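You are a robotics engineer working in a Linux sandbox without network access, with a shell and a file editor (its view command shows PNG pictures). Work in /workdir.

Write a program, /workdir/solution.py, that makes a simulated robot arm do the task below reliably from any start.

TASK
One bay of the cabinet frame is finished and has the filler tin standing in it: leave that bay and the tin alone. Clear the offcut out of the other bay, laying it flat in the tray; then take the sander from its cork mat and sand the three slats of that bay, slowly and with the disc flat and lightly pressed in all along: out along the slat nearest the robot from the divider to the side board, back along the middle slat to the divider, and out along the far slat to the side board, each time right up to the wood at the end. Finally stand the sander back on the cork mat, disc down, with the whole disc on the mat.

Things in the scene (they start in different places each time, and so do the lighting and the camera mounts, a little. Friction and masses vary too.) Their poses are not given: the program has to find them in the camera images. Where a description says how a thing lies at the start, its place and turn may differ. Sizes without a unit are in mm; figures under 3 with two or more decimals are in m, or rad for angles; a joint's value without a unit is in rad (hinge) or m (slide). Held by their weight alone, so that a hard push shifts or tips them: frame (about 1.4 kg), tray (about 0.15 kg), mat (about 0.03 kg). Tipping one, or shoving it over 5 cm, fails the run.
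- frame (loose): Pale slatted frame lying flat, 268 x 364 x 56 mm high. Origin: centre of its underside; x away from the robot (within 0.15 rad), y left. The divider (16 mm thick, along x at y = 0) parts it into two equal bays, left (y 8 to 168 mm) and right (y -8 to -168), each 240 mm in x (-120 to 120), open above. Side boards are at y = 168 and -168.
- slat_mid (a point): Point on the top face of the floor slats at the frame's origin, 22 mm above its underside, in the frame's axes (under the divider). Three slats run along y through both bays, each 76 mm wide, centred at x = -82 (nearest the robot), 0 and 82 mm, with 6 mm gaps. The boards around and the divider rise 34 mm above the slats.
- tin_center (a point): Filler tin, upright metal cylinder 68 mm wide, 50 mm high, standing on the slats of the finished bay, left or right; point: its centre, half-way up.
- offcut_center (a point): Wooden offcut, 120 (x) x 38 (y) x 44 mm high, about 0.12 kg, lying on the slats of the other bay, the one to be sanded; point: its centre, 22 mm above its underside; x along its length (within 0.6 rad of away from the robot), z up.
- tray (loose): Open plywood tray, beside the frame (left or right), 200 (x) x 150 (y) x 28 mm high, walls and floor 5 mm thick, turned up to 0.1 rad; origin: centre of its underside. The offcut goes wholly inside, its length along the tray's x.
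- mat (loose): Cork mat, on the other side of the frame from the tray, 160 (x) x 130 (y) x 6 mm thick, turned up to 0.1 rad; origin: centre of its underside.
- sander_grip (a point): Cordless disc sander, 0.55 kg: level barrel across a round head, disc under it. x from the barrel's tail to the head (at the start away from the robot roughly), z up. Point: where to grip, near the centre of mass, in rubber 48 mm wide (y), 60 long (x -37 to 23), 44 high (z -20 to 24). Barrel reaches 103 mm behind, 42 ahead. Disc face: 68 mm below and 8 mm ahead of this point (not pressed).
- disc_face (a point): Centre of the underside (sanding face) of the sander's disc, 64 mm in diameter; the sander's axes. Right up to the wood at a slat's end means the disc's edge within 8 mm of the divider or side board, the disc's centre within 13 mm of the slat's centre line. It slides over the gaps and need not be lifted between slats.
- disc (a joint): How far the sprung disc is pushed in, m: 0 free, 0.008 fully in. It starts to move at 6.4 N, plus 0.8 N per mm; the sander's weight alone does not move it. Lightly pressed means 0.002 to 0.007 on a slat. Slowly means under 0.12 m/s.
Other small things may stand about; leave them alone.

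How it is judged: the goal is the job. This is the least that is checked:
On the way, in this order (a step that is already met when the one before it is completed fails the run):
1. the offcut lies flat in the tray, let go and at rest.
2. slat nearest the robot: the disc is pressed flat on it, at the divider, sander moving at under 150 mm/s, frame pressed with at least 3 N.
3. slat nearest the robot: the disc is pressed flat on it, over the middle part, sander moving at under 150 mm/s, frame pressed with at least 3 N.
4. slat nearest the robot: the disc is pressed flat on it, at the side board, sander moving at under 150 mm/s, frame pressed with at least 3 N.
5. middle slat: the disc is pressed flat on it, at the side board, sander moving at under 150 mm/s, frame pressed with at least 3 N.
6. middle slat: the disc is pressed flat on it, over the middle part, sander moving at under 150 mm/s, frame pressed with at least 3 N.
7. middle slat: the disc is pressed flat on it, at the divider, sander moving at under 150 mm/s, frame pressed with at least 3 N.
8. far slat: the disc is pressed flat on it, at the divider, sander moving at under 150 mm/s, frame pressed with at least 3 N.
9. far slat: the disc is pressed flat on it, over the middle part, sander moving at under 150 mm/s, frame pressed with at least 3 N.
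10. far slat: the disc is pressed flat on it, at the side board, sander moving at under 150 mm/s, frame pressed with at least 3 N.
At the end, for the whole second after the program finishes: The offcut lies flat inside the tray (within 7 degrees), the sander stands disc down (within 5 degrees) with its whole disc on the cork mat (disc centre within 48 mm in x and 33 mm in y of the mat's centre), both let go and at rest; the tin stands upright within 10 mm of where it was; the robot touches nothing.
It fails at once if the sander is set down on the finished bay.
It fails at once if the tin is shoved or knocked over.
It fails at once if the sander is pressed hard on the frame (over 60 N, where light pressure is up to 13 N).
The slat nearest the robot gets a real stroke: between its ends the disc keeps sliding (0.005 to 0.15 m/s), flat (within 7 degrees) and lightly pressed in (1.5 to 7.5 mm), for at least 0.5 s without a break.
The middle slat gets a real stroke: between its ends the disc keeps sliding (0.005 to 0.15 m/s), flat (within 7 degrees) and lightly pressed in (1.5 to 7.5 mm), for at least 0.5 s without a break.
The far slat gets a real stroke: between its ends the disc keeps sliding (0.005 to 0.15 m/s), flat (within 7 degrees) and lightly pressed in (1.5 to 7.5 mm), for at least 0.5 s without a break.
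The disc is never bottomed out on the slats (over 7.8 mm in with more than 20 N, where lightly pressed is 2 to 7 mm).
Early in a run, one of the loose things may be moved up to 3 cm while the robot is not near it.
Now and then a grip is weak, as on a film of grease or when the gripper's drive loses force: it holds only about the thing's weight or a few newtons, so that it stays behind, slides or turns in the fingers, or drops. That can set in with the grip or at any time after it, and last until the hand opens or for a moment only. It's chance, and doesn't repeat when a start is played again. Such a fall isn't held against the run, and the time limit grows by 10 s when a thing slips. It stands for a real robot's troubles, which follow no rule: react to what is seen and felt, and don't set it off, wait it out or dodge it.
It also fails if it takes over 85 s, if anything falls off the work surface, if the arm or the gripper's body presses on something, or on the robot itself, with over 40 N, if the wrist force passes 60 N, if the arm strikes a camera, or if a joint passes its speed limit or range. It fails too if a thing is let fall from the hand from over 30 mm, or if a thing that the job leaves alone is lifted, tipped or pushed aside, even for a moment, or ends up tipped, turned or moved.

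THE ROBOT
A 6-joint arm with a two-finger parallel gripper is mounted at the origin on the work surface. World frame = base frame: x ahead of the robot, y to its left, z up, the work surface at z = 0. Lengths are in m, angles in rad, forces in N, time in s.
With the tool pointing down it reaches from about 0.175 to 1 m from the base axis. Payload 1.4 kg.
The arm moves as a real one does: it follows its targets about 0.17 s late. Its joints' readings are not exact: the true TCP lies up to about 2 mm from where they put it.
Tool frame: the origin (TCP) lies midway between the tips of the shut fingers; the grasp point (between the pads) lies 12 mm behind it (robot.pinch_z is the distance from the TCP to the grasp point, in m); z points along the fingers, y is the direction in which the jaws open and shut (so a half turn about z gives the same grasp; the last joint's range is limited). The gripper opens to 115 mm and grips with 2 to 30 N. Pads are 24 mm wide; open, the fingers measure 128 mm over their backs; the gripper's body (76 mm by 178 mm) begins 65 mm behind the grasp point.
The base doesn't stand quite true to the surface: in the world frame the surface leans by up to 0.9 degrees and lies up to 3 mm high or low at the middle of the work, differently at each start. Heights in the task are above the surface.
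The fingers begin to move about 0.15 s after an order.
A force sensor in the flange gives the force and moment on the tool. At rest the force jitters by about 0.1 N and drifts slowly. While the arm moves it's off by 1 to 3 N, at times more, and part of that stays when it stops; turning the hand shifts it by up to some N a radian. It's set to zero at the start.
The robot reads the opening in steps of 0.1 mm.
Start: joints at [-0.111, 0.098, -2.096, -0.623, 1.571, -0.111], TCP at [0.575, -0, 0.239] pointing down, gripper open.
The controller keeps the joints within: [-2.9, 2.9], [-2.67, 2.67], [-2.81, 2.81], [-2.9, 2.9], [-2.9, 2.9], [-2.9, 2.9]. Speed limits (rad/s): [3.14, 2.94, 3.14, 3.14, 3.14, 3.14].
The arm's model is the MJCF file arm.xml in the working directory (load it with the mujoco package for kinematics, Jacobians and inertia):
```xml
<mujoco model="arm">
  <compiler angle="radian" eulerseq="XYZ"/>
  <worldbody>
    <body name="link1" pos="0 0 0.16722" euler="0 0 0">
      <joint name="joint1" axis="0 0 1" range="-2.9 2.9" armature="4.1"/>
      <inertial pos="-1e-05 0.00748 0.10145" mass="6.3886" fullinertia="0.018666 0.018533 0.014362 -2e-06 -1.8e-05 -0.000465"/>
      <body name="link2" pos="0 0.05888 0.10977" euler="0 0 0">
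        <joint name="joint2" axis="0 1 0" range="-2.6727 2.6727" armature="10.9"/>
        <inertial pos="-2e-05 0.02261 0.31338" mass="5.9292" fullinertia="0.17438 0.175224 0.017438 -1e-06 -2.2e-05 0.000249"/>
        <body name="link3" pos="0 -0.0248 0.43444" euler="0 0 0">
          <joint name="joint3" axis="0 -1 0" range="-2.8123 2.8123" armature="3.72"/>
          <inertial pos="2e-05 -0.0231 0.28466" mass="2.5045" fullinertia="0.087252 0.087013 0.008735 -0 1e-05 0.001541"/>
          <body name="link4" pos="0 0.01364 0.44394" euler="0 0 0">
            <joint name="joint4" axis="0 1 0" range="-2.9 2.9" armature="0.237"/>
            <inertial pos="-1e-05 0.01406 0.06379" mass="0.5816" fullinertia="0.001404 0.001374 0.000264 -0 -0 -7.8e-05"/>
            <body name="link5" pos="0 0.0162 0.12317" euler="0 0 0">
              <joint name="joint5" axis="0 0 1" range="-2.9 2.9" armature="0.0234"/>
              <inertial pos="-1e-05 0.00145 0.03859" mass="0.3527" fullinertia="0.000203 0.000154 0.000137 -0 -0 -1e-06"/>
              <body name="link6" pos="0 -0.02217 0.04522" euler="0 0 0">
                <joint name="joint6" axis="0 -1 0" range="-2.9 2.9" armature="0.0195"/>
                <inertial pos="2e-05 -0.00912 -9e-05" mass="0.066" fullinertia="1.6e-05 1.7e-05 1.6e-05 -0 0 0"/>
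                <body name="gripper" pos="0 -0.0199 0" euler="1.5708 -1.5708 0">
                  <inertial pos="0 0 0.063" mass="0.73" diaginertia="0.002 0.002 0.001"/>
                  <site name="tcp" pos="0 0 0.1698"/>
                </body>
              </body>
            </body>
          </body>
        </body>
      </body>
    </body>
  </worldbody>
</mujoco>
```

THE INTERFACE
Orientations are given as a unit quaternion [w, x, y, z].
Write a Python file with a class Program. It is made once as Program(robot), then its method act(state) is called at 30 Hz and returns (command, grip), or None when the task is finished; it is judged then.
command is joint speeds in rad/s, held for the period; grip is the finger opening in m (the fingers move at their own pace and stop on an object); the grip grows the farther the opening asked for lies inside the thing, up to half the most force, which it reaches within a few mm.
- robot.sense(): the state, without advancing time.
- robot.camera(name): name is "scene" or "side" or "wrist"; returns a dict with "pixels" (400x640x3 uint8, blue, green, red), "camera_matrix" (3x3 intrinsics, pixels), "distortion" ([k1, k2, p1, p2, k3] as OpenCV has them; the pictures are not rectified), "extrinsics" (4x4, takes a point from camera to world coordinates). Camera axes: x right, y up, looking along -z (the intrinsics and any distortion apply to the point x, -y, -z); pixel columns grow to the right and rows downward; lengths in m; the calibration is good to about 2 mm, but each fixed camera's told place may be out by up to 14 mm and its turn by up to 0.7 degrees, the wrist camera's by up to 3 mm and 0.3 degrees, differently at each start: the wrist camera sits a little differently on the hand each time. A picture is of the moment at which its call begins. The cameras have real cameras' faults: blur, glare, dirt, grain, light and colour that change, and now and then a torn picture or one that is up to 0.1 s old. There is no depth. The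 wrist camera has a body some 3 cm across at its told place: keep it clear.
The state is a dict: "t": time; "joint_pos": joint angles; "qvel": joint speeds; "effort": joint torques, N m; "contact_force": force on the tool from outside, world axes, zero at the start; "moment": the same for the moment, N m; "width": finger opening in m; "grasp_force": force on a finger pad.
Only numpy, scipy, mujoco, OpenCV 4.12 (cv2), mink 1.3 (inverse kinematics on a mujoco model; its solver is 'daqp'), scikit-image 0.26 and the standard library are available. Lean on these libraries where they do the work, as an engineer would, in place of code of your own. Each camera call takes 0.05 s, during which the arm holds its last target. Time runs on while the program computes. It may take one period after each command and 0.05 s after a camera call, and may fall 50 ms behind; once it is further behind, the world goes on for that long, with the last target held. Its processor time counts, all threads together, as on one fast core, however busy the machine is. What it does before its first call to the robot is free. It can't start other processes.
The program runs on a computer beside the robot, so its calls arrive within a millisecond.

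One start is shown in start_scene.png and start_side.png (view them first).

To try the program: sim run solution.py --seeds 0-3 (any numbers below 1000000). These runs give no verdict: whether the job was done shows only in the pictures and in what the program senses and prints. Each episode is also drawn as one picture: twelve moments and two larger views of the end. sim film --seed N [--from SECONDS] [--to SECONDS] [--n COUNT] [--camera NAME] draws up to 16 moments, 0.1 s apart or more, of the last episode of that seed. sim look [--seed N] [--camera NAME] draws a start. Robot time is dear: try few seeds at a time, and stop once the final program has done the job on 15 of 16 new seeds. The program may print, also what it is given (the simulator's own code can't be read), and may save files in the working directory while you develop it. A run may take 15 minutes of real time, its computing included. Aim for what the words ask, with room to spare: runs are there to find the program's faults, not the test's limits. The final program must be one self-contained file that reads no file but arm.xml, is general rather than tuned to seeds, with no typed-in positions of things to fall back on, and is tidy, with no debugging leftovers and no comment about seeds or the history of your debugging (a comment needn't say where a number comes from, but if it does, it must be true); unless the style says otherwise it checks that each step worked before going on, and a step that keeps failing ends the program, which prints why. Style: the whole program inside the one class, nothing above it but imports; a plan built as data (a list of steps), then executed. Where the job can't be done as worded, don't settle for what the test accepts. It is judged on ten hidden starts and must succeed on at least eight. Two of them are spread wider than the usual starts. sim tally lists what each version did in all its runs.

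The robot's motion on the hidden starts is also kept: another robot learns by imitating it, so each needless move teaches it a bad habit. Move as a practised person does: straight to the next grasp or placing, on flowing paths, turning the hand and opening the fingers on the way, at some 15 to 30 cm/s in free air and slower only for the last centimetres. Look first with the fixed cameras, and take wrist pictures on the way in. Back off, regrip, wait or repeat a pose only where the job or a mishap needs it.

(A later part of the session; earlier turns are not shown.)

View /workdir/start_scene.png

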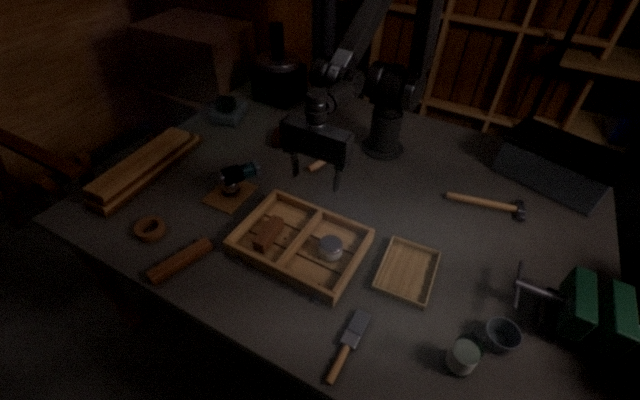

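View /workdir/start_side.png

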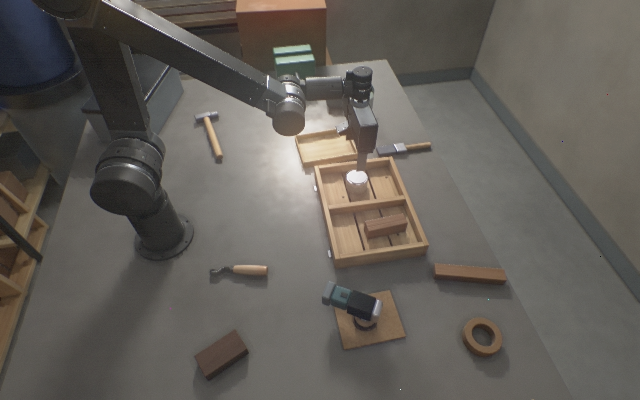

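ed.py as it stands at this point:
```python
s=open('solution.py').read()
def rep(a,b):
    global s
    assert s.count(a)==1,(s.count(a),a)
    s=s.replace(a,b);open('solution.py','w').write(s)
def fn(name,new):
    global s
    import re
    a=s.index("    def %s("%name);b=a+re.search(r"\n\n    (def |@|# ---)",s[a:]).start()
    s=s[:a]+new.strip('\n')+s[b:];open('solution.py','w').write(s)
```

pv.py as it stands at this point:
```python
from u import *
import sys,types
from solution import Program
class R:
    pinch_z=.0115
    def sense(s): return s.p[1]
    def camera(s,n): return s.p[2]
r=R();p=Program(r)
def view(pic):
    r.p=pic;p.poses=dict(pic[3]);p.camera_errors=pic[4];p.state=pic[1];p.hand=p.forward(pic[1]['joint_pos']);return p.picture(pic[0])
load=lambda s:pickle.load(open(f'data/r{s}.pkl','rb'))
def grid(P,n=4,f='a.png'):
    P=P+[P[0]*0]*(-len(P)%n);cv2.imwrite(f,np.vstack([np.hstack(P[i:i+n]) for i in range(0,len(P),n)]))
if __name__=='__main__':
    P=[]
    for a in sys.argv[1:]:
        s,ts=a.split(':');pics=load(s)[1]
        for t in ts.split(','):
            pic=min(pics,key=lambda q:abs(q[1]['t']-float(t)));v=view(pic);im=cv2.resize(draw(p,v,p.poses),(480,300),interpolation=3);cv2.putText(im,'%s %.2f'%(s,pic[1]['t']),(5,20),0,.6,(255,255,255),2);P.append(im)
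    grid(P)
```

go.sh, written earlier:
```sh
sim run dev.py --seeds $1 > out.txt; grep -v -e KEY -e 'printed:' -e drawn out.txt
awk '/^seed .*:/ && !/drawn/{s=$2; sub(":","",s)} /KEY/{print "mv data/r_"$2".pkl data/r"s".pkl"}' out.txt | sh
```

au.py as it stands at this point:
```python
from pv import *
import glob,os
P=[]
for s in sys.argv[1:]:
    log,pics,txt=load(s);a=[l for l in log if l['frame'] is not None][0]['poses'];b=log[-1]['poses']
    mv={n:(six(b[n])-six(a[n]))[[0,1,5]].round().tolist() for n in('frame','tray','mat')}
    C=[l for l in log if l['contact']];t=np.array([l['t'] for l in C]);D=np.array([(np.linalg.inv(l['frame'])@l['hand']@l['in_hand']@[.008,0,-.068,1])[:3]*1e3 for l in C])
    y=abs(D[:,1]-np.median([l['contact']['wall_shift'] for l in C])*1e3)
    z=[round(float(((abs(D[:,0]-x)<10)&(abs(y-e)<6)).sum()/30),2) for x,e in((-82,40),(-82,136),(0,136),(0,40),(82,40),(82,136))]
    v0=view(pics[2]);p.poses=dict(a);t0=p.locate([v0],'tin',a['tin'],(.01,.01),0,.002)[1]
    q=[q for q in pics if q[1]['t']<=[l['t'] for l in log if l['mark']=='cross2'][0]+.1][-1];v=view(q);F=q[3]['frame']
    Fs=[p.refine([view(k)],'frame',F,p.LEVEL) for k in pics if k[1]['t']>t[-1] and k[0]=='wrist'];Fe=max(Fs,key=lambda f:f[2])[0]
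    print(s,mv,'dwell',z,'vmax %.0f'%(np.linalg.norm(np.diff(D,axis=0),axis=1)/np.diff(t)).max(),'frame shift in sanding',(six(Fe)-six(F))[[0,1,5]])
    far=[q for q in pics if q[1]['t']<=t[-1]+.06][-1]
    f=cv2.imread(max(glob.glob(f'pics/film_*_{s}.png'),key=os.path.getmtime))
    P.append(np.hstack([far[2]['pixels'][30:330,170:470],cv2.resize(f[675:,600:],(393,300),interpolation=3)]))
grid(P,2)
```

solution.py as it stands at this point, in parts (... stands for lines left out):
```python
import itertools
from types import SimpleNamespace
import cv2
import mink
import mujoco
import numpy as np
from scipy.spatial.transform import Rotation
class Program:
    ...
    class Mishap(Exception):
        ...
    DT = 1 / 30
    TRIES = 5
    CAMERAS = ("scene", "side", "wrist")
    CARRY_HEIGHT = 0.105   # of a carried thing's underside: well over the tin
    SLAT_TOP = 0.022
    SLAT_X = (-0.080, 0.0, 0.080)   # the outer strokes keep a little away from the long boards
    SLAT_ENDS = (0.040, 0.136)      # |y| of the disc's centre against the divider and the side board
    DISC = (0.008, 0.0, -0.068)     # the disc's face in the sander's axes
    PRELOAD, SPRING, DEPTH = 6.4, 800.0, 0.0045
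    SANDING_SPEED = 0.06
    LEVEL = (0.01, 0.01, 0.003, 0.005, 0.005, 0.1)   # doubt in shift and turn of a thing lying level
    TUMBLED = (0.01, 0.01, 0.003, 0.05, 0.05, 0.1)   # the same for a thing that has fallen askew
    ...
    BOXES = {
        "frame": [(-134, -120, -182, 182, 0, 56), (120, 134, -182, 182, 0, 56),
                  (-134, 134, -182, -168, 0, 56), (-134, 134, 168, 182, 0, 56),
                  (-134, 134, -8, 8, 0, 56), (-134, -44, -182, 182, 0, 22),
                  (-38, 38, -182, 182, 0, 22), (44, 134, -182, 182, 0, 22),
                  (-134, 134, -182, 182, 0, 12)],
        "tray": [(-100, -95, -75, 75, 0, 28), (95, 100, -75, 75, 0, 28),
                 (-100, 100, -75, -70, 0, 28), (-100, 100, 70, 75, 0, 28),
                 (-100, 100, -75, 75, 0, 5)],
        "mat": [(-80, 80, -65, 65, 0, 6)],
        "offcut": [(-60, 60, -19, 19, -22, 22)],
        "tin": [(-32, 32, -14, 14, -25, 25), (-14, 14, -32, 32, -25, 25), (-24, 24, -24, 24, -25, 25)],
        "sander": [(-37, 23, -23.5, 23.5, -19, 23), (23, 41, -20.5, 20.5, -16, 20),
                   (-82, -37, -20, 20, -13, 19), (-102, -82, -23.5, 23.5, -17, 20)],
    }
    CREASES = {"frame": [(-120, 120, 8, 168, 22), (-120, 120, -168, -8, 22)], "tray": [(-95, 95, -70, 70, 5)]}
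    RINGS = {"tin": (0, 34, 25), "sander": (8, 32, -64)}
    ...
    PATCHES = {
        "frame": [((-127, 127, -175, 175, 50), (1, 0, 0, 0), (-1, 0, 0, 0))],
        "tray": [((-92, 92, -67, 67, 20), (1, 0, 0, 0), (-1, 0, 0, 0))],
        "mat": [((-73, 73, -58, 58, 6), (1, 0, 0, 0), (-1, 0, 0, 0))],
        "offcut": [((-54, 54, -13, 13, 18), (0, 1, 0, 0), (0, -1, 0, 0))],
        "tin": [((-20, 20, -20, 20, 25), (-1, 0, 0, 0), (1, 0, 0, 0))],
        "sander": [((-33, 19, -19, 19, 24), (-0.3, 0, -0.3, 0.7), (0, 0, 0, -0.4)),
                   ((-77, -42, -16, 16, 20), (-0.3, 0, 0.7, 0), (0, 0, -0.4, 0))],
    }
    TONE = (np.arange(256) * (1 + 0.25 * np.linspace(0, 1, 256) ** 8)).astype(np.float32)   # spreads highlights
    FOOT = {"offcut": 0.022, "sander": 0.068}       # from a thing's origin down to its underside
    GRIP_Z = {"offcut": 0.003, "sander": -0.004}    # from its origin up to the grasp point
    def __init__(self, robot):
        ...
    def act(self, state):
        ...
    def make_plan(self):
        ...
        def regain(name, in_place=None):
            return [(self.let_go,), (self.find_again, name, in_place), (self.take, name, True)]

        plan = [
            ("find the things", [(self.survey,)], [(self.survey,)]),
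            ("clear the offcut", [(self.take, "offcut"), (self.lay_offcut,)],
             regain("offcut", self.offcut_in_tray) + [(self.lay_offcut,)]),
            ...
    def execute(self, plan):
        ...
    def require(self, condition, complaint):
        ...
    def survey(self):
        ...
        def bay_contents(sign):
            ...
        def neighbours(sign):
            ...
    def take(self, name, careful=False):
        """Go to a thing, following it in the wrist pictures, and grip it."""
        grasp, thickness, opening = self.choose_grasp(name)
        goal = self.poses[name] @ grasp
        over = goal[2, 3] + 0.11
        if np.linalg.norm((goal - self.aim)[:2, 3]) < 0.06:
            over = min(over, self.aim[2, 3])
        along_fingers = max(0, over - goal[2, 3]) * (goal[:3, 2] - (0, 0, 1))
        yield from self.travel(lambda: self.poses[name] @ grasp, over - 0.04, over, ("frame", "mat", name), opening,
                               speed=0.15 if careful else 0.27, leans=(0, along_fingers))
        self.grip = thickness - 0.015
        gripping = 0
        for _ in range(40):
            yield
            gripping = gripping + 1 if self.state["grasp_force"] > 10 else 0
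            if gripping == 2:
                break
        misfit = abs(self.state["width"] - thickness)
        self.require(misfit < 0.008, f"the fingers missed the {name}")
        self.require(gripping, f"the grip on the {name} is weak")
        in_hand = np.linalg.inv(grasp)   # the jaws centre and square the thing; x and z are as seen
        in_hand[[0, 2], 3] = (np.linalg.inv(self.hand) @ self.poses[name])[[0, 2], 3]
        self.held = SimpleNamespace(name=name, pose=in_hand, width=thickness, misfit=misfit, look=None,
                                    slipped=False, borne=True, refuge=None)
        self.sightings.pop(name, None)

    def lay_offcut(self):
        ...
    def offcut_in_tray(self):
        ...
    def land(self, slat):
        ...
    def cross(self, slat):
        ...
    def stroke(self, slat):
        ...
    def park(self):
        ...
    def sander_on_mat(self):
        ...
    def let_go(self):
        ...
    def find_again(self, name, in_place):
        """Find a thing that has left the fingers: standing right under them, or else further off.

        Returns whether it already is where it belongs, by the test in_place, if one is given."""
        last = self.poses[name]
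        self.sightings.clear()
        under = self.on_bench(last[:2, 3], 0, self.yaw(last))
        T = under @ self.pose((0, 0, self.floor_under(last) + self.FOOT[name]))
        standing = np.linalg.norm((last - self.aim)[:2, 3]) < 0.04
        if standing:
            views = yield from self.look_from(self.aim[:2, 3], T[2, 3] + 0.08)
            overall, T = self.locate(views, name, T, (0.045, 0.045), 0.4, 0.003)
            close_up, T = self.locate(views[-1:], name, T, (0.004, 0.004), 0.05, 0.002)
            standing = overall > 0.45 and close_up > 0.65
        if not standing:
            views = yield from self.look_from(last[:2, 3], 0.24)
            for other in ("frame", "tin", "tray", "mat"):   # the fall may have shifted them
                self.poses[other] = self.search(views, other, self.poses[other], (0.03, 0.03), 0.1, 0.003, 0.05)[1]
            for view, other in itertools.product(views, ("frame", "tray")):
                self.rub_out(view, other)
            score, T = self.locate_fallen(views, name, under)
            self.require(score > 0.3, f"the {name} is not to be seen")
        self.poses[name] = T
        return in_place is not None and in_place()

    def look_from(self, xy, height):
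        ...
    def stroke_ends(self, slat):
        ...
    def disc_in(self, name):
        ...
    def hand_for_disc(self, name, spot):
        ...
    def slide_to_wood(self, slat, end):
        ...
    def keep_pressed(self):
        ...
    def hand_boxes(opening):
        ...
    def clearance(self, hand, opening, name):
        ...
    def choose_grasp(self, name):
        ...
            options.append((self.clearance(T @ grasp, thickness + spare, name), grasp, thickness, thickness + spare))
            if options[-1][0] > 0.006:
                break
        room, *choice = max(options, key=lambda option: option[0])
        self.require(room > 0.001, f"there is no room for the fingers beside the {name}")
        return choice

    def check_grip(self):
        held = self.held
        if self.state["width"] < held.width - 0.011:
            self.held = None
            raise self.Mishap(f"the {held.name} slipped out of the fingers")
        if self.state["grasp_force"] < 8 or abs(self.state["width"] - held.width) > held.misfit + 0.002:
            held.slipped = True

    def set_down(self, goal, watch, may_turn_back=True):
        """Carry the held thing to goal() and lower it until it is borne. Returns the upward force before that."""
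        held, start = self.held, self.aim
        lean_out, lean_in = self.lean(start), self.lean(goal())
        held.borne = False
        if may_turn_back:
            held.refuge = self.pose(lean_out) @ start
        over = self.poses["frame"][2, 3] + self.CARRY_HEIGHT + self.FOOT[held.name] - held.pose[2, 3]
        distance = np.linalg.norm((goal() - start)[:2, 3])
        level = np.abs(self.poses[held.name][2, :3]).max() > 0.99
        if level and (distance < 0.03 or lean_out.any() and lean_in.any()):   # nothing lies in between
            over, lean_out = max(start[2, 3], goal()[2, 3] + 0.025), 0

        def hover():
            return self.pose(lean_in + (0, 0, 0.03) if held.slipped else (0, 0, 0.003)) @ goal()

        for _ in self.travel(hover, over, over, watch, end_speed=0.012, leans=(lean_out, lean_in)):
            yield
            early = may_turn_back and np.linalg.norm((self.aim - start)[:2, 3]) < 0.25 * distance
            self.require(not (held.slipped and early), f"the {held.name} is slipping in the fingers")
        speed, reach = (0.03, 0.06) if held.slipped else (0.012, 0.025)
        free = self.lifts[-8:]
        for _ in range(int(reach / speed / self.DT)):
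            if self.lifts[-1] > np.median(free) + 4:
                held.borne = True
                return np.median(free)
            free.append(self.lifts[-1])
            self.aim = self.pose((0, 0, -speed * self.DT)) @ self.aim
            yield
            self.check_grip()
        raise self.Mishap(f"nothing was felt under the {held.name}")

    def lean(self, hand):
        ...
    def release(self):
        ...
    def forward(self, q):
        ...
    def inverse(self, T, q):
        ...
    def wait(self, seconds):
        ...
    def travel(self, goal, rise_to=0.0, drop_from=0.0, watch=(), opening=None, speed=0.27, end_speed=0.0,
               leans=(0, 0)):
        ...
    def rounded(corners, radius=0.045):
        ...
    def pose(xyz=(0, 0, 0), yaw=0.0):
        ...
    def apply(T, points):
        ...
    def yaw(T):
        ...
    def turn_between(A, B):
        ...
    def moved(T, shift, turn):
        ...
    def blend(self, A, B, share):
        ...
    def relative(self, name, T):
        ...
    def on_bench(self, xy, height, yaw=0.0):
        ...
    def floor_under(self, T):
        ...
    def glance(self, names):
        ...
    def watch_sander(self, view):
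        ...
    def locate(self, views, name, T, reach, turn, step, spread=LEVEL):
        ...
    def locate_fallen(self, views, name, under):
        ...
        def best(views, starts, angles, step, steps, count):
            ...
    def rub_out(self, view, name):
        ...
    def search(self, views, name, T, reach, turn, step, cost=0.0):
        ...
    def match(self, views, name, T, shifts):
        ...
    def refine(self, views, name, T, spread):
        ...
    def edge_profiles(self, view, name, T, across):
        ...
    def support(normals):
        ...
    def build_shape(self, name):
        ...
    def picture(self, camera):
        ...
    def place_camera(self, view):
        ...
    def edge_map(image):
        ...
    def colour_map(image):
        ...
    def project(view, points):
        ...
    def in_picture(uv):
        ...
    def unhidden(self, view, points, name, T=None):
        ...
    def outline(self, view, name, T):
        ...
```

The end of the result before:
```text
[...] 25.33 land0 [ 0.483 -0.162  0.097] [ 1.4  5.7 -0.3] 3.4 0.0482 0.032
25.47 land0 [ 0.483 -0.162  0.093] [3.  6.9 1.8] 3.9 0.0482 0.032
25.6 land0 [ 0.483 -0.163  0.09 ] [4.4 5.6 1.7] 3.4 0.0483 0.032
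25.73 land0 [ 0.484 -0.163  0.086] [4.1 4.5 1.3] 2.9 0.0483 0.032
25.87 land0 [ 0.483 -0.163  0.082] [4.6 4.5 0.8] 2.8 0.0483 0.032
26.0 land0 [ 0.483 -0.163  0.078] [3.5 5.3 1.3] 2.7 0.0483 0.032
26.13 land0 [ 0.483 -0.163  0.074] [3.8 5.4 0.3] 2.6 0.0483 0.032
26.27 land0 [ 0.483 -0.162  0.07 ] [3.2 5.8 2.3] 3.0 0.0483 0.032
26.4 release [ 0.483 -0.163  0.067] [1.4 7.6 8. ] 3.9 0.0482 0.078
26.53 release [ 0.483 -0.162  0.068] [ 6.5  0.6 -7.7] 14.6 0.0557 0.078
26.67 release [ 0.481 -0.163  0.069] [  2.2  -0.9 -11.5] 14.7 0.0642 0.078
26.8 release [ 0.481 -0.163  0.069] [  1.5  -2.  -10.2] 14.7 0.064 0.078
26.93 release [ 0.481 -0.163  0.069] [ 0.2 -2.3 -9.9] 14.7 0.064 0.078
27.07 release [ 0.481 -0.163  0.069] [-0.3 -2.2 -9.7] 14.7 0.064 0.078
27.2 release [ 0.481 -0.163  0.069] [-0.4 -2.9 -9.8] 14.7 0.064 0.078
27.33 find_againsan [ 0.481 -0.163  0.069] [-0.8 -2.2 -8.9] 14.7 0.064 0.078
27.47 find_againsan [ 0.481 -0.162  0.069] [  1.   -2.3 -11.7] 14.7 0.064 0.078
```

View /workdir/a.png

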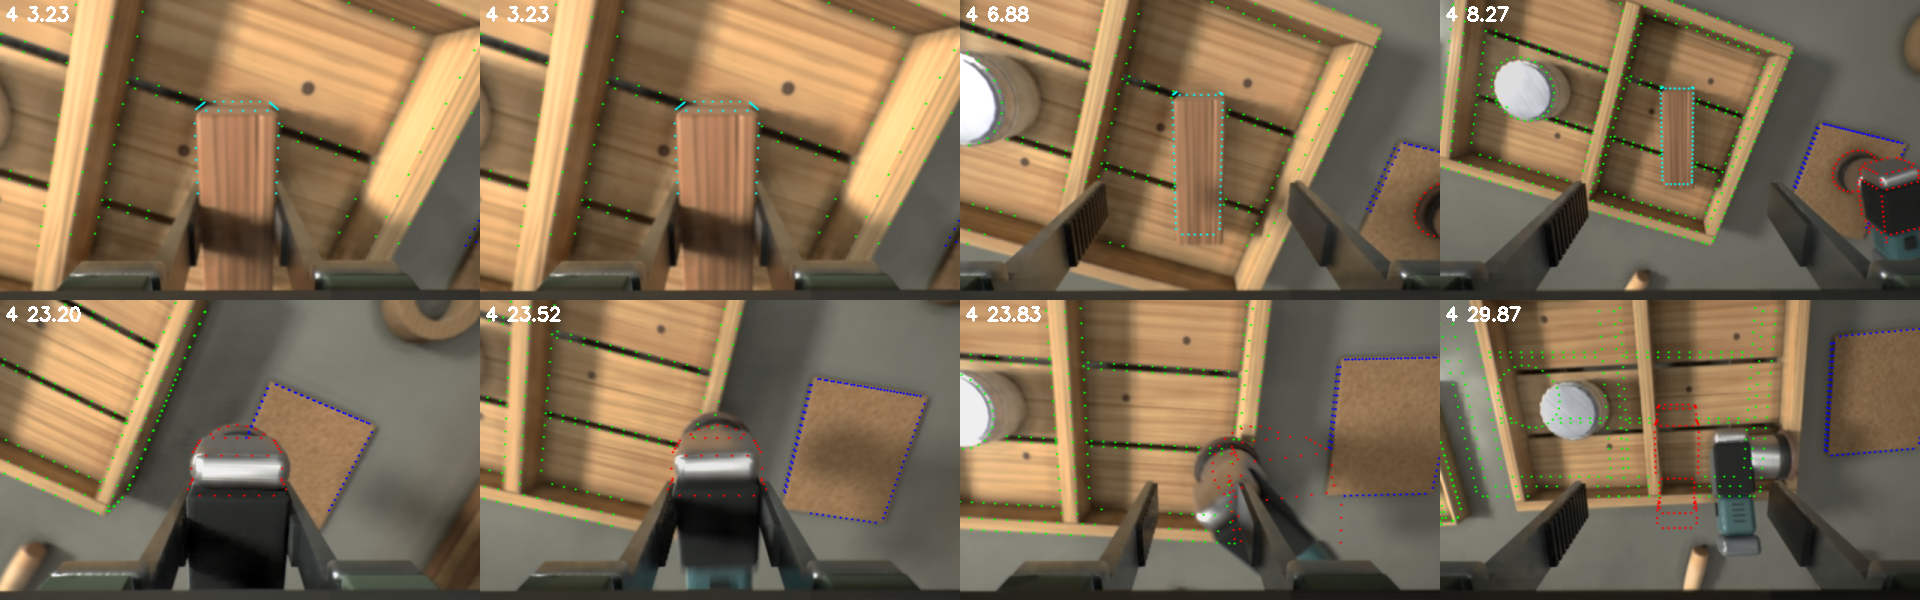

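```bash
cd /workdir; python3 - <<'E'
from ed import *
rep('''        if self.state["width"] < held.width - 0.011:
''','''        held.unfelt = 0 if self.state["grasp_force"] > 0.05 else held.unfelt + 1
        if self.state["width"] < held.width - 0.011 or held.unfelt > 3:
''')
rep("slipped=False, borne=True","unfelt=0, slipped=False, borne=True")
rep('''    def check_grip(self):
''','''    def check_grip(self):
        """Raise a mishap if the held thing is gone; note a slip if the grip has weakened or changed."""
''')
rep('''            over, lean_out = max(start[2, 3], goal()[2, 3] + 0.025), 0

        def hover():
            return self.pose(lean_in + (0, 0, 0.03) if held.slipped else (0, 0, 0.003)) @ goal()
''','''            over, lean_out = max(start[2, 3], goal()[2, 3] + 0.025 * may_turn_back), 0
        sag = min(0.03, over - goal()[2, 3])   # how much lower a slipping thing may hang

        def hover():
            return self.pose(lean_in * may_turn_back + (0, 0, sag) if held.slipped else (0, 0, 0.003)) @ goal()
''')
rep('''            standing = overall > 0.45 and close_up > 0.65
''','''            unmoved = np.linalg.norm((T - last)[:2, 3]) < 0.012
            standing = overall > 0.36 and overall + close_up > (0.95 if unmoved else 1.15)
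''')
E
sed -n '/def set_down/,/def lean/p;/def travel/,/def rounded/p' solution.py
```

```text
    def set_down(self, goal, watch, may_turn_back=True):
        """Carry the held thing to goal() and lower it until it is borne. Returns the upward force before that."""
        held, start = self.held, self.aim
        lean_out, lean_in = self.lean(start), self.lean(goal())
        held.borne = False
        if may_turn_back:
            held.refuge = self.pose(lean_out) @ start
        over = self.poses["frame"][2, 3] + self.CARRY_HEIGHT + self.FOOT[held.name] - held.pose[2, 3]
        distance = np.linalg.norm((goal() - start)[:2, 3])
        level = np.abs(self.poses[held.name][2, :3]).max() > 0.99
        if level and (distance < 0.03 or lean_out.any() and lean_in.any()):   # nothing lies in between
            over, lean_out = max(start[2, 3], goal()[2, 3] + 0.025 * may_turn_back), 0
        sag = min(0.03, over - goal()[2, 3])   # how much lower a slipping thing may hang

        def hover():
            return self.pose(lean_in * may_turn_back + (0, 0, sag) if held.slipped else (0, 0, 0.003)) @ goal()

        for _ in self.travel(hover, over, over, watch, end_speed=0.012, leans=(lean_out, lean_in)):
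            yield
            early = may_turn_back and np.linalg.norm((self.aim - start)[:2, 3]) < 0.25 * distance
            self.require(not (held.slipped and early), f"the {held.name} is slipping in the fingers")
        speed, reach = (0.03, 0.06) if held.slipped else (0.012, 0.025)
        free = self.lifts[-8:]
        for _ in range(int(reach / speed / self.DT)):
            if self.lifts[-1] > np.median(free) + 4:
                held.borne = True
                return np.median(free)
            free.append(self.lifts[-1])
            self.aim = self.pose((0, 0, -speed * self.DT)) @ self.aim
            yield
            self.check_grip()
        raise self.Mishap(f"nothing was felt under the {held.name}")

    def lean(self, hand):
    def travel(self, goal, rise_to=0.0, drop_from=0.0, watch=(), opening=None, speed=0.27, end_speed=0.0,
               leans=(0, 0)):
        """Move in one sweep: up to a height, across, and down to goal().

        The watched things are followed in wrist pictures, and the goal follows them.
        The leans shift the path's two upper corners."""
        start, end = self.aim, goal()
        share = pace = 0.0
        picture_due = False
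        while share < 1:
            # The target stands still for a picture: make that up just before and just after it.
            dt = self.DT + 0.025 * picture_due
            if picture_due:
                self.glance(watch)
            picture_due = bool(watch) and self.state["t"] > self.last_look + 0.27
            dt += 0.025 * picture_due
            wanted = goal()
            end = self.blend(end, wanted, min(0.3, 0.005 / (np.linalg.norm((wanted - end)[:3, 3]) + 1e-9)))
            rise, drop = max(0, rise_to - start[2, 3]), max(0, drop_from - end[2, 3])
            path = self.rounded(np.array([start[:3, 3], start[:3, 3] + (0, 0, rise) + leans[0],
                                          end[:3, 3] + (0, 0, drop) + leans[1], end[:3, 3]]))
            along = np.r_[0, np.cumsum(np.linalg.norm(np.diff(path, axis=0), axis=1) + 1e-9)]
            length = along[-1]
            turning, left = max(length - 0.6 * (rise + drop), 0.2 * length), (1 - share) * length
            pace = min(speed, pace + 0.7 * dt, np.sqrt(end_speed ** 2 + 0.9 * left), 0.018 + 20 * speed * left,
                       1.2 * turning / (np.linalg.norm(self.turn_between(start, end)) + 1e-9))
            share = min(1, share + pace * dt / length)
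            turned = np.clip((share * length - min(0.6 * rise, length - turning)) / turning, 0, 1)
            if opening and turned > 0:
                self.grip = opening
            self.aim = self.blend(start, end, turned ** 2 * (3 - 2 * turned))
            self.aim[:3, 3] = [np.interp(share * length, along, axis) for axis in path.T]
            yield
            if self.lifts[-1] > max(self.lifts[:-3], default=0) + 10:
                self.aim = self.pose((0, 0, 0.02)) @ self.hand
                yield from self.wait(0.4)
                raise self.Mishap("the hand met something on its way")
            if self.held:
                self.check_grip()

    @staticmethod
    def rounded(corners, radius=0.045):
```

```bash
cd /workdir; python3 - <<'E'
from ed import *
rep('''            self.require(not (held.slipped and early), f"the {held.name} is slipping in the fingers")
''','''            if held.slipped and early:
                if self.aim[2, 3] < start[2, 3] + 0.03:
                    held.refuge = start
                raise self.Mishap(f"the {held.name} is slipping in the fingers")
''')
rep('''            if self.lifts[-1] > np.median(free) + 4:
''','''            overdue = held.slipped and self.aim[2, 3] < goal()[2, 3] - 0.007   # a weak grip passes on little force
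            if self.lifts[-1] > np.median(free) + 4 or overdue:
''')
rep('''until it is borne. Returns the upward force before that."""''','''until it is borne. Returns the upward force before that.

        A slip early on the way is a mishap, after which the thing goes back to where it came from (its refuge)."""''')
E
cat > inj2.sh <<'E'
# report a weak pad force to the program from a moment on, until it opens the hand
cat solution.py devtail.py > dev.py; cat >> dev.py <<X
_B2 = Program
class Program(_B2):
    todo = {'lay_offcut': .1, 'land0': 1.0, 'park': .35}; on = False
    def act(s, st):
        if s._mark in s.todo and st['t'] > s._t0 + s.todo[s._mark]: s.on = True; del s.todo[s._mark]
        if s.on and s.grip > st['width']: s.on = False
        return super().act(dict(st, grasp_force=min(2.4, st['grasp_force'])) if s.on else st)
X
sh go.sh $1
E
sh inj2.sh 1; python3 tr.py 1
```

View /workdir/a.png

```text
seed 1: ran (44.34 s, 1.09 s of it while the program computed)
  peaks (forces smoothed over 0.04 s; joint_speed as a share of its limit): {'wrist_N': 8.08, 'joint_speed': 0.31}
    3.1 s, clear the offcut: the offcut is slipping in the fingers
    17.8 s, fetch the sander: the sander has slipped in the fingers
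    33.9 s, park the sander: the sander is slipping in the fingers
    Job done.
1 run
```

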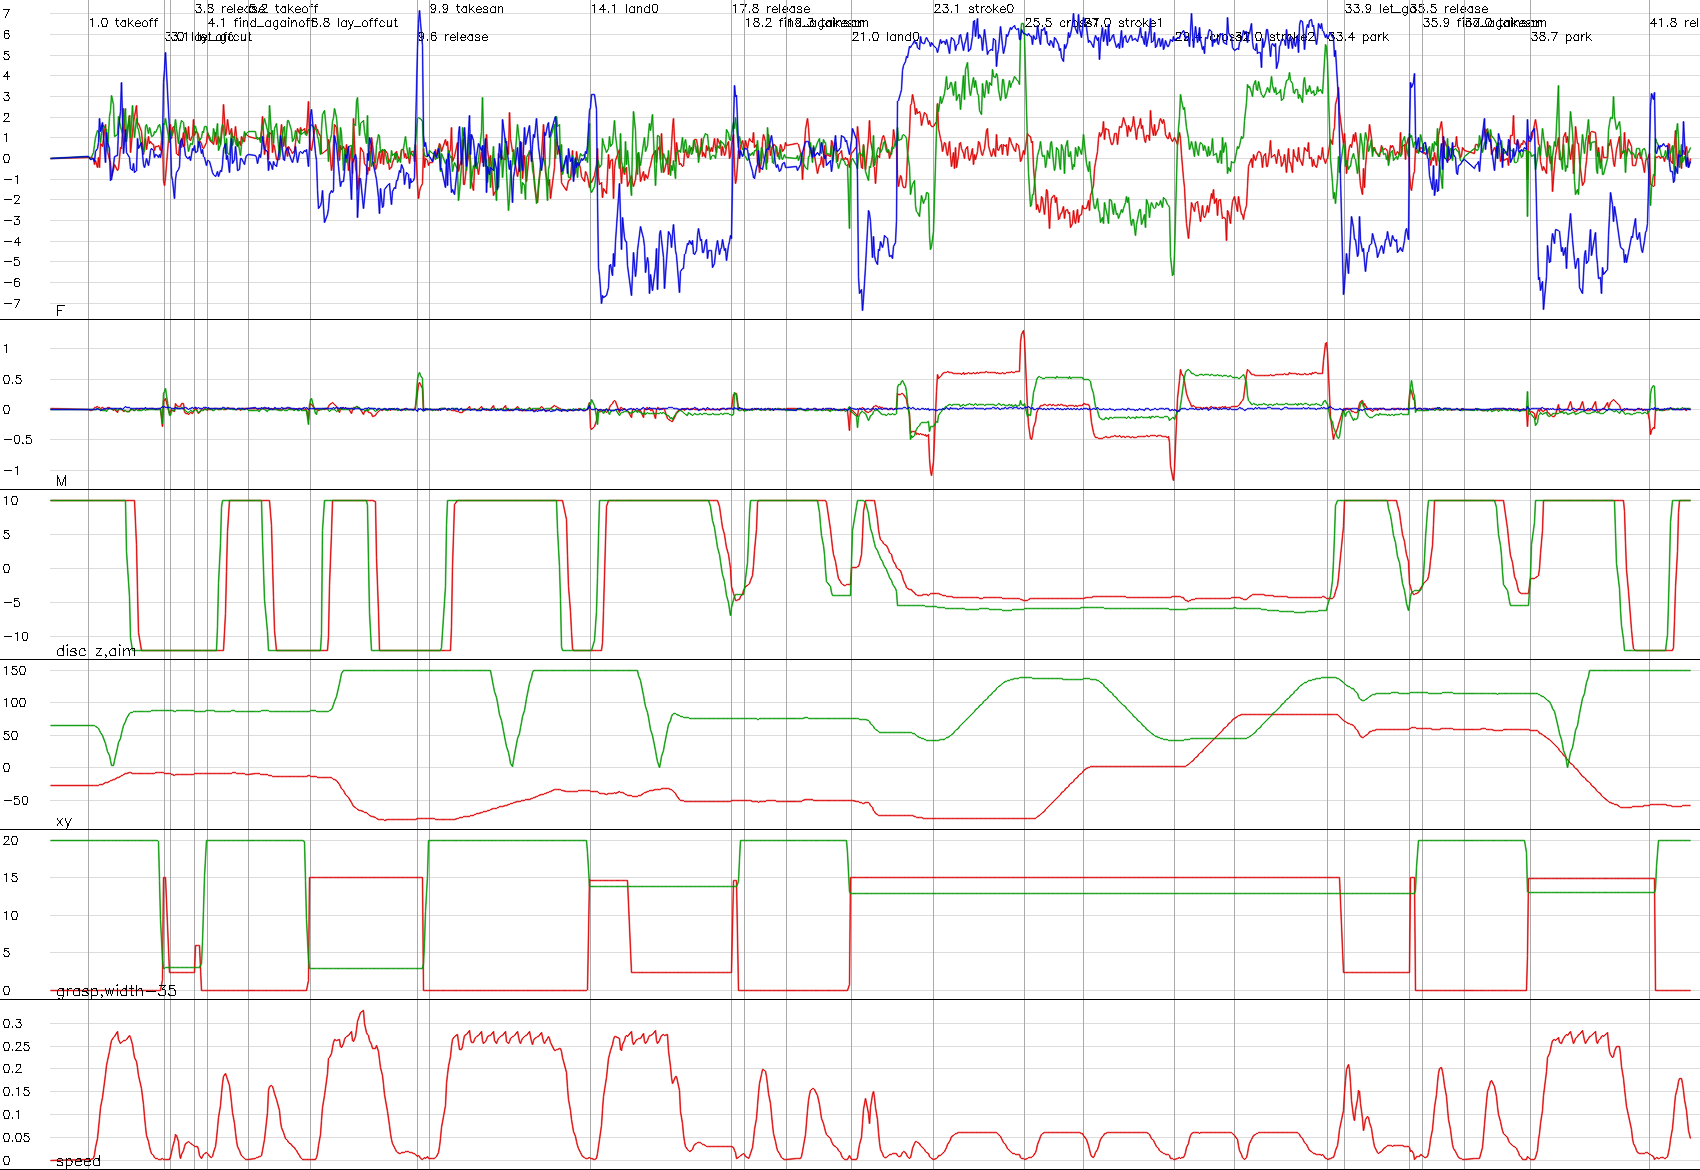

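```bash
cd /workdir; sim run solution.py --seeds 300-307 | grep -v -e printed -e drawn | sed 's/(forces smoothed.*limit)//'
```

```text
seed 300: ran (29.22 s, 0.73 s of it while the program computed)
  peaks : {'wrist_N': 10.43, 'joint_speed': 0.25}
    Job done.
seed 301: ran (29.21 s, 0.74 s of it while the program computed)
  peaks : {'wrist_N': 8.55, 'joint_speed': 0.27}
    Job done.
seed 302: ran (29.24 s, 0.81 s of it while the program computed)
  peaks : {'wrist_N': 11.99, 'joint_speed': 0.29}
    Job done.
seed 303: ran (28.82 s, 0.82 s of it while the program computed)
  peaks : {'wrist_N': 7.95, 'joint_speed': 0.37}
    Job done.
seed 304: ran (29.29 s, 0.92 s of it while the program computed)
  peaks : {'wrist_N': 12.61, 'joint_speed': 0.26}
    Job done.
seed 305: ran (30.37 s, 0.82 s of it while the program computed)
  peaks : {'wrist_N': 10.58, 'joint_speed': 0.29}
    Job done.
seed 306: ran (29.87 s, 0.83 s of it while the program computed)
  peaks : {'wrist_N': 8.13, 'joint_speed': 0.26}
    Job done.
seed 307: ran (29.38 s, 0.87 s of it while the program computed)
  peaks : {'wrist_N': 9.3, 'joint_speed': 0.25}
    Job done.
8 run
```

```bash
cd /workdir; sim run solution.py --seeds 308-315 | grep -v -e printed -e drawn | sed 's/(forces smoothed.*limit)//'; python3 - <<'E'
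from pv import *
import glob
P=[]
for s in range(300,316):
    f=cv2.imread(glob.glob(f'pics/film_*_{s}.png')[0])
    a=np.vstack([f[90:200,60:270],f[540:650,960:1170]]);im=np.hstack([a,cv2.resize(f[675:],(576,220),interpolation=3)]);cv2.putText(im,str(s),(3,16),0,.55,(0,255,255),2);P.append(im)
grid(P,2)
E
sim tally | tail -8
```

View /workdir/a.png

```text
seed 308: ran (30.08 s, 0.85 s of it while the program computed)
  peaks : {'wrist_N': 11.06, 'joint_speed': 0.25}
    Job done.
seed 309: ran (29.07 s, 0.84 s of it while the program computed)
  peaks : {'wrist_N': 12.45, 'joint_speed': 0.26}
    Job done.
seed 310: ran (30.85 s, 0.85 s of it while the program computed)
  peaks : {'wrist_N': 9.44, 'joint_speed': 0.28}
    Job done.
seed 311: ran (30.08 s, 0.85 s of it while the program computed)
  peaks : {'wrist_N': 12.99, 'joint_speed': 0.3}
    Job done.
seed 312: ran (29.8 s, 0.78 s of it while the program computed)
  peaks : {'wrist_N': 12.48, 'joint_speed': 0.3}
    Job done.
seed 313: ran (44.51 s, 1.01 s of it while the program computed)
  peaks : {'wrist_N': 9.96, 'joint_speed': 0.27}
    11.2 s, fetch the sander: the sander is slipping in the fingers
    18.9 s, fetch the sander: the sander has slipped in the fingers
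    28.1 s, sand the middle slat: the disc is no longer lightly pressed in
    Job done.
seed 314: ran (28.97 s, 0.88 s of it while the program computed)
  peaks : {'wrist_N': 13.55, 'joint_speed': 0.26}
    Job done.
seed 315: ran (34.54 s, 0.91 s of it while the program computed)
  peaks : {'wrist_N': 7.88, 'joint_speed': 0.21}
    3.0 s, clear the offcut: the offcut is slipping in the fingers
    Job done.
8 run
version 15, dev.py: 1 runs, on seeds 2; peak wrist force 8 N, highest fall 39 mm, largest shift of a thing to be left alone 3 mm
version 16, dev.py: 8 runs, on seeds 100-107; peak wrist force 13 N, highest fall 0 mm, largest shift of a thing to be left alone 0 mm
version 17, dev.py: 20 runs, on seeds 200-219; peak wrist force 1 N, highest fall 0 mm, largest shift of a thing to be left alone 0 mm
version 18, dev.py: 1 runs, on seeds 0; peak wrist force 13 N, highest fall 0 mm, largest shift of a thing to be left alone 0 mm
version 19, dev.py: 1 runs, on seeds 4; peak wrist force 10 N, highest fall 0 mm, largest shift of a thing to be left alone 0 mm
version 20, dev.py: 1 runs, on seeds 4; peak wrist force 16 N, highest fall 31 mm, largest shift of a thing to be left alone 45 mm
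version 21, dev.py: 1 runs, on seeds 1; peak wrist force 8 N, highest fall 0 mm, largest shift of a thing to be left alone 0 mm
version 22, solution.py as it stands: 16 runs, on seeds 300-315; peak wrist force 14 N, highest fall 0 mm, largest shift of a thing to be left alone 14 mm
```

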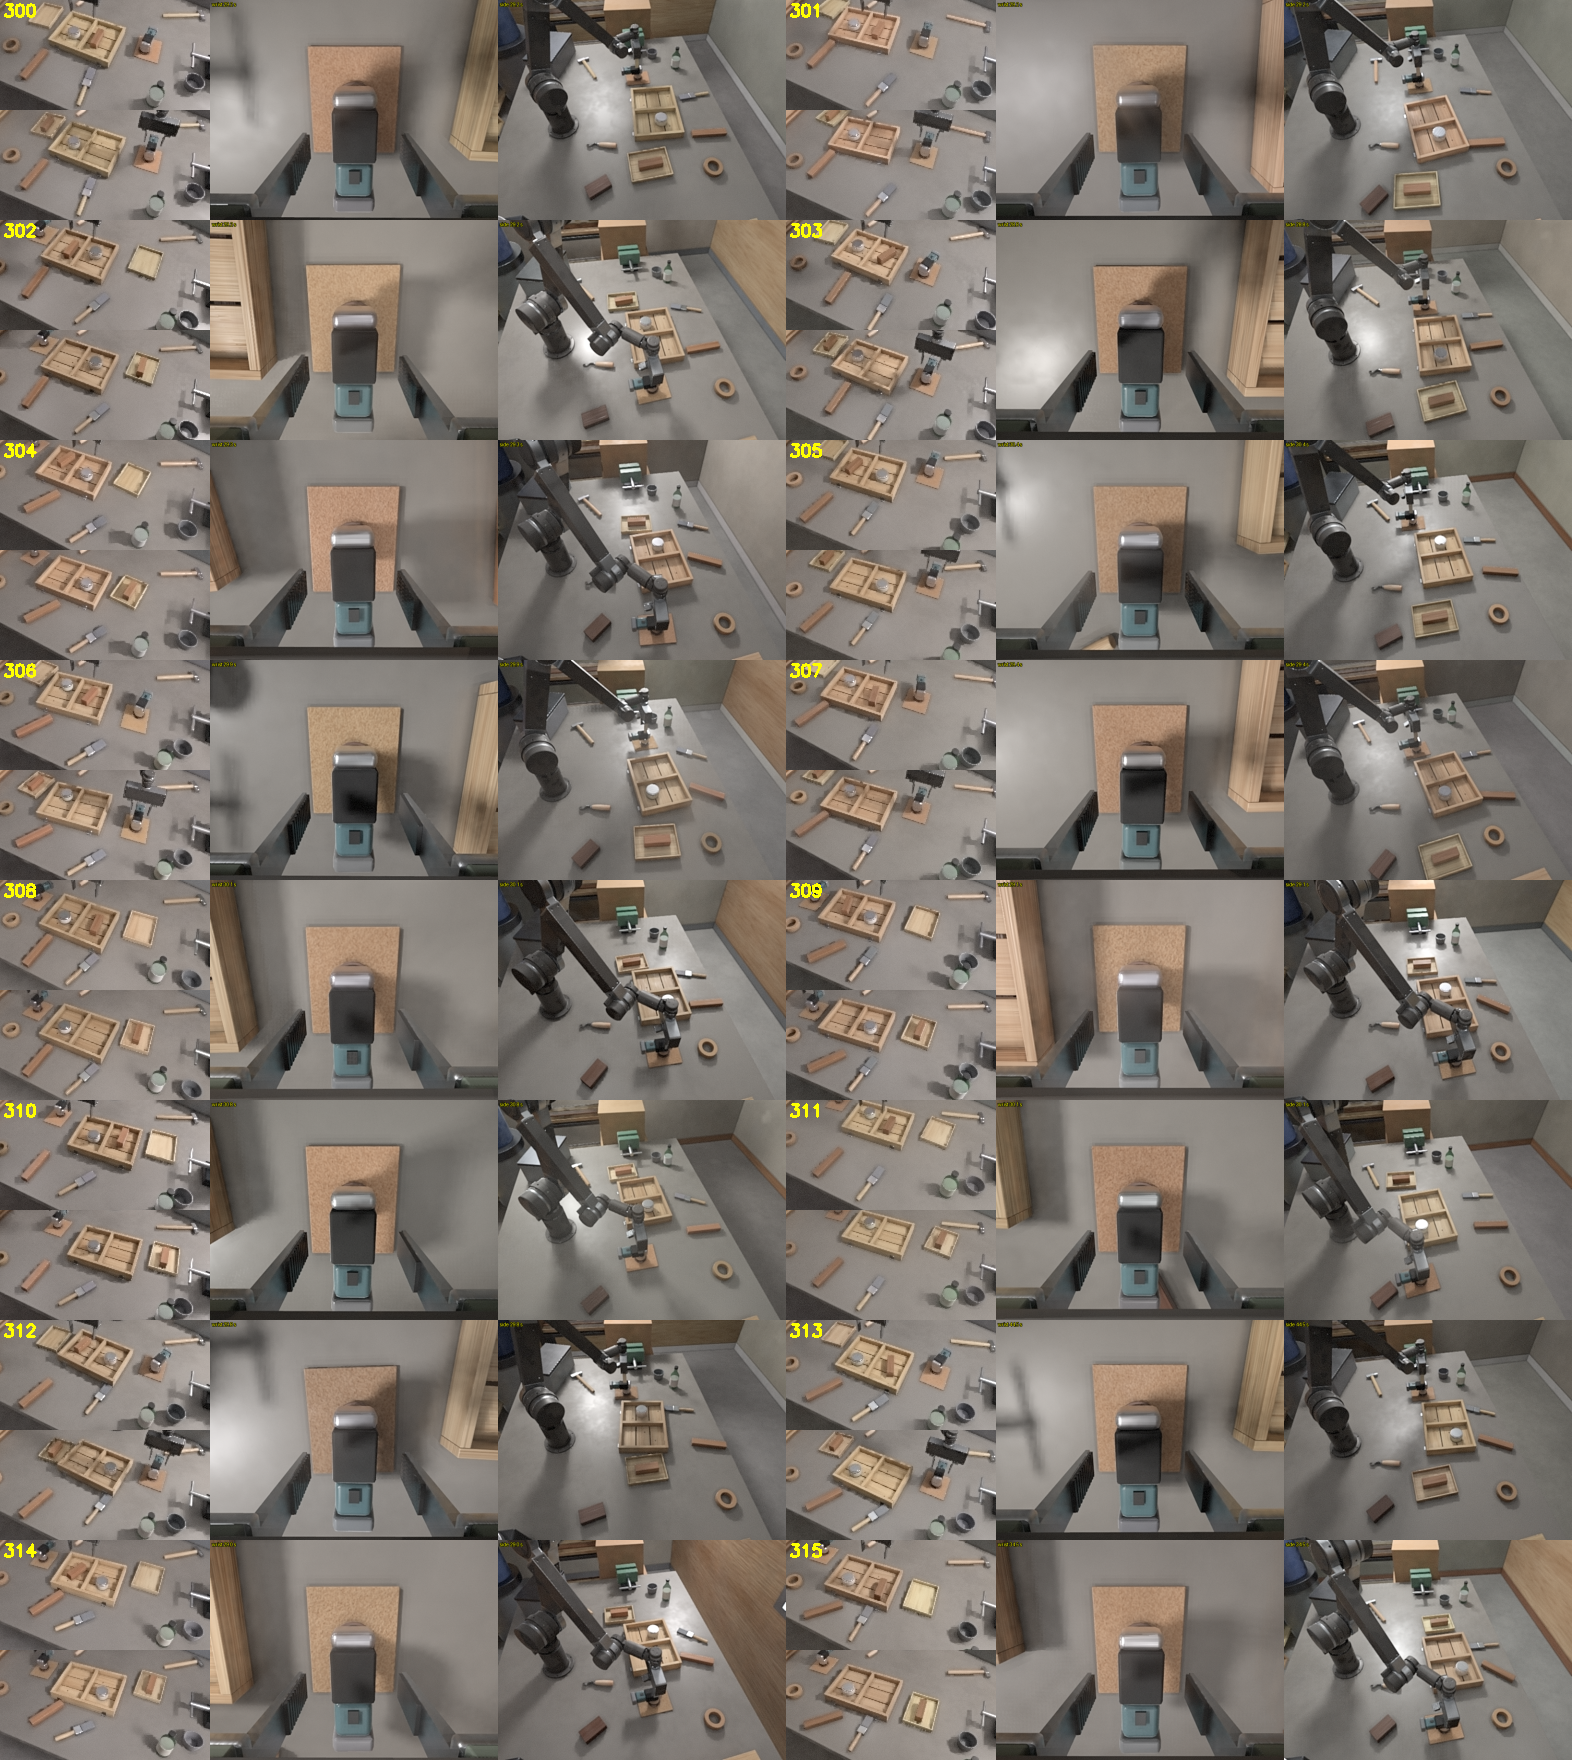

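```bash
cd /workdir; sim tally | cut -c1-170 | head -16; python3 - <<'E'
from pv import *
import glob
P=[]
for s in range(300,316):
    f=cv2.imread(glob.glob(f'pics/film_*_{s}.png')[0]).astype(int)
    d=np.clip(128+2.5*(f[450:675,900:1200]-f[:225,:300]),0,255).astype(np.uint8)[40:];d=cv2.resize(d,None,fx=1.6,fy=1.6);cv2.putText(d,str(s),(3,16),0,.55,(0,255,255),2);P.append(d)
grid(P,4)
E
```

View /workdir/a.png

```text
versions 1-10: 31 runs
version 11, dev.py: 1 runs, on seeds 2; peak wrist force 6 N, highest fall 32 mm, largest shift of a thing to be left alone 16 mm
version 12, dev.py: 1 runs, on seeds 2; peak wrist force 4 N, highest fall 39 mm, largest shift of a thing to be left alone 3 mm
version 13, dev.py: 1 runs, on seeds 3; peak wrist force 8 N, highest fall 19 mm, largest shift of a thing to be left alone 0 mm
version 14, dev.py: 1 runs, on seeds 5; peak wrist force 8 N, highest fall 84 mm, largest shift of a thing to be left alone 0 mm
version 15, dev.py: 1 runs, on seeds 2; peak wrist force 8 N, highest fall 39 mm, largest shift of a thing to be left alone 3 mm
version 16, dev.py: 8 runs, on seeds 100-107; peak wrist force 13 N, highest fall 0 mm, largest shift of a thing to be left alone 0 mm
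version 17, dev.py: 20 runs, on seeds 200-219; peak wrist force 1 N, highest fall 0 mm, largest shift of a thing to be left alone 0 mm
version 18, dev.py: 1 runs, on seeds 0; peak wrist force 13 N, highest fall 0 mm, largest shift of a thing to be left alone 0 mm
version 19, dev.py: 1 runs, on seeds 4; peak wrist force 10 N, highest fall 0 mm, largest shift of a thing to be left alone 0 mm
version 20, dev.py: 1 runs, on seeds 4; peak wrist force 16 N, highest fall 31 mm, largest shift of a thing to be left alone 45 mm
version 21, dev.py: 1 runs, on seeds 1; peak wrist force 8 N, highest fall 0 mm, largest shift of a thing to be left alone 0 mm
version 22, solution.py as it stands: 16 runs, on seeds 300-315; peak wrist force 14 N, highest fall 0 mm, largest shift of a thing to be left alone 14 mm
```

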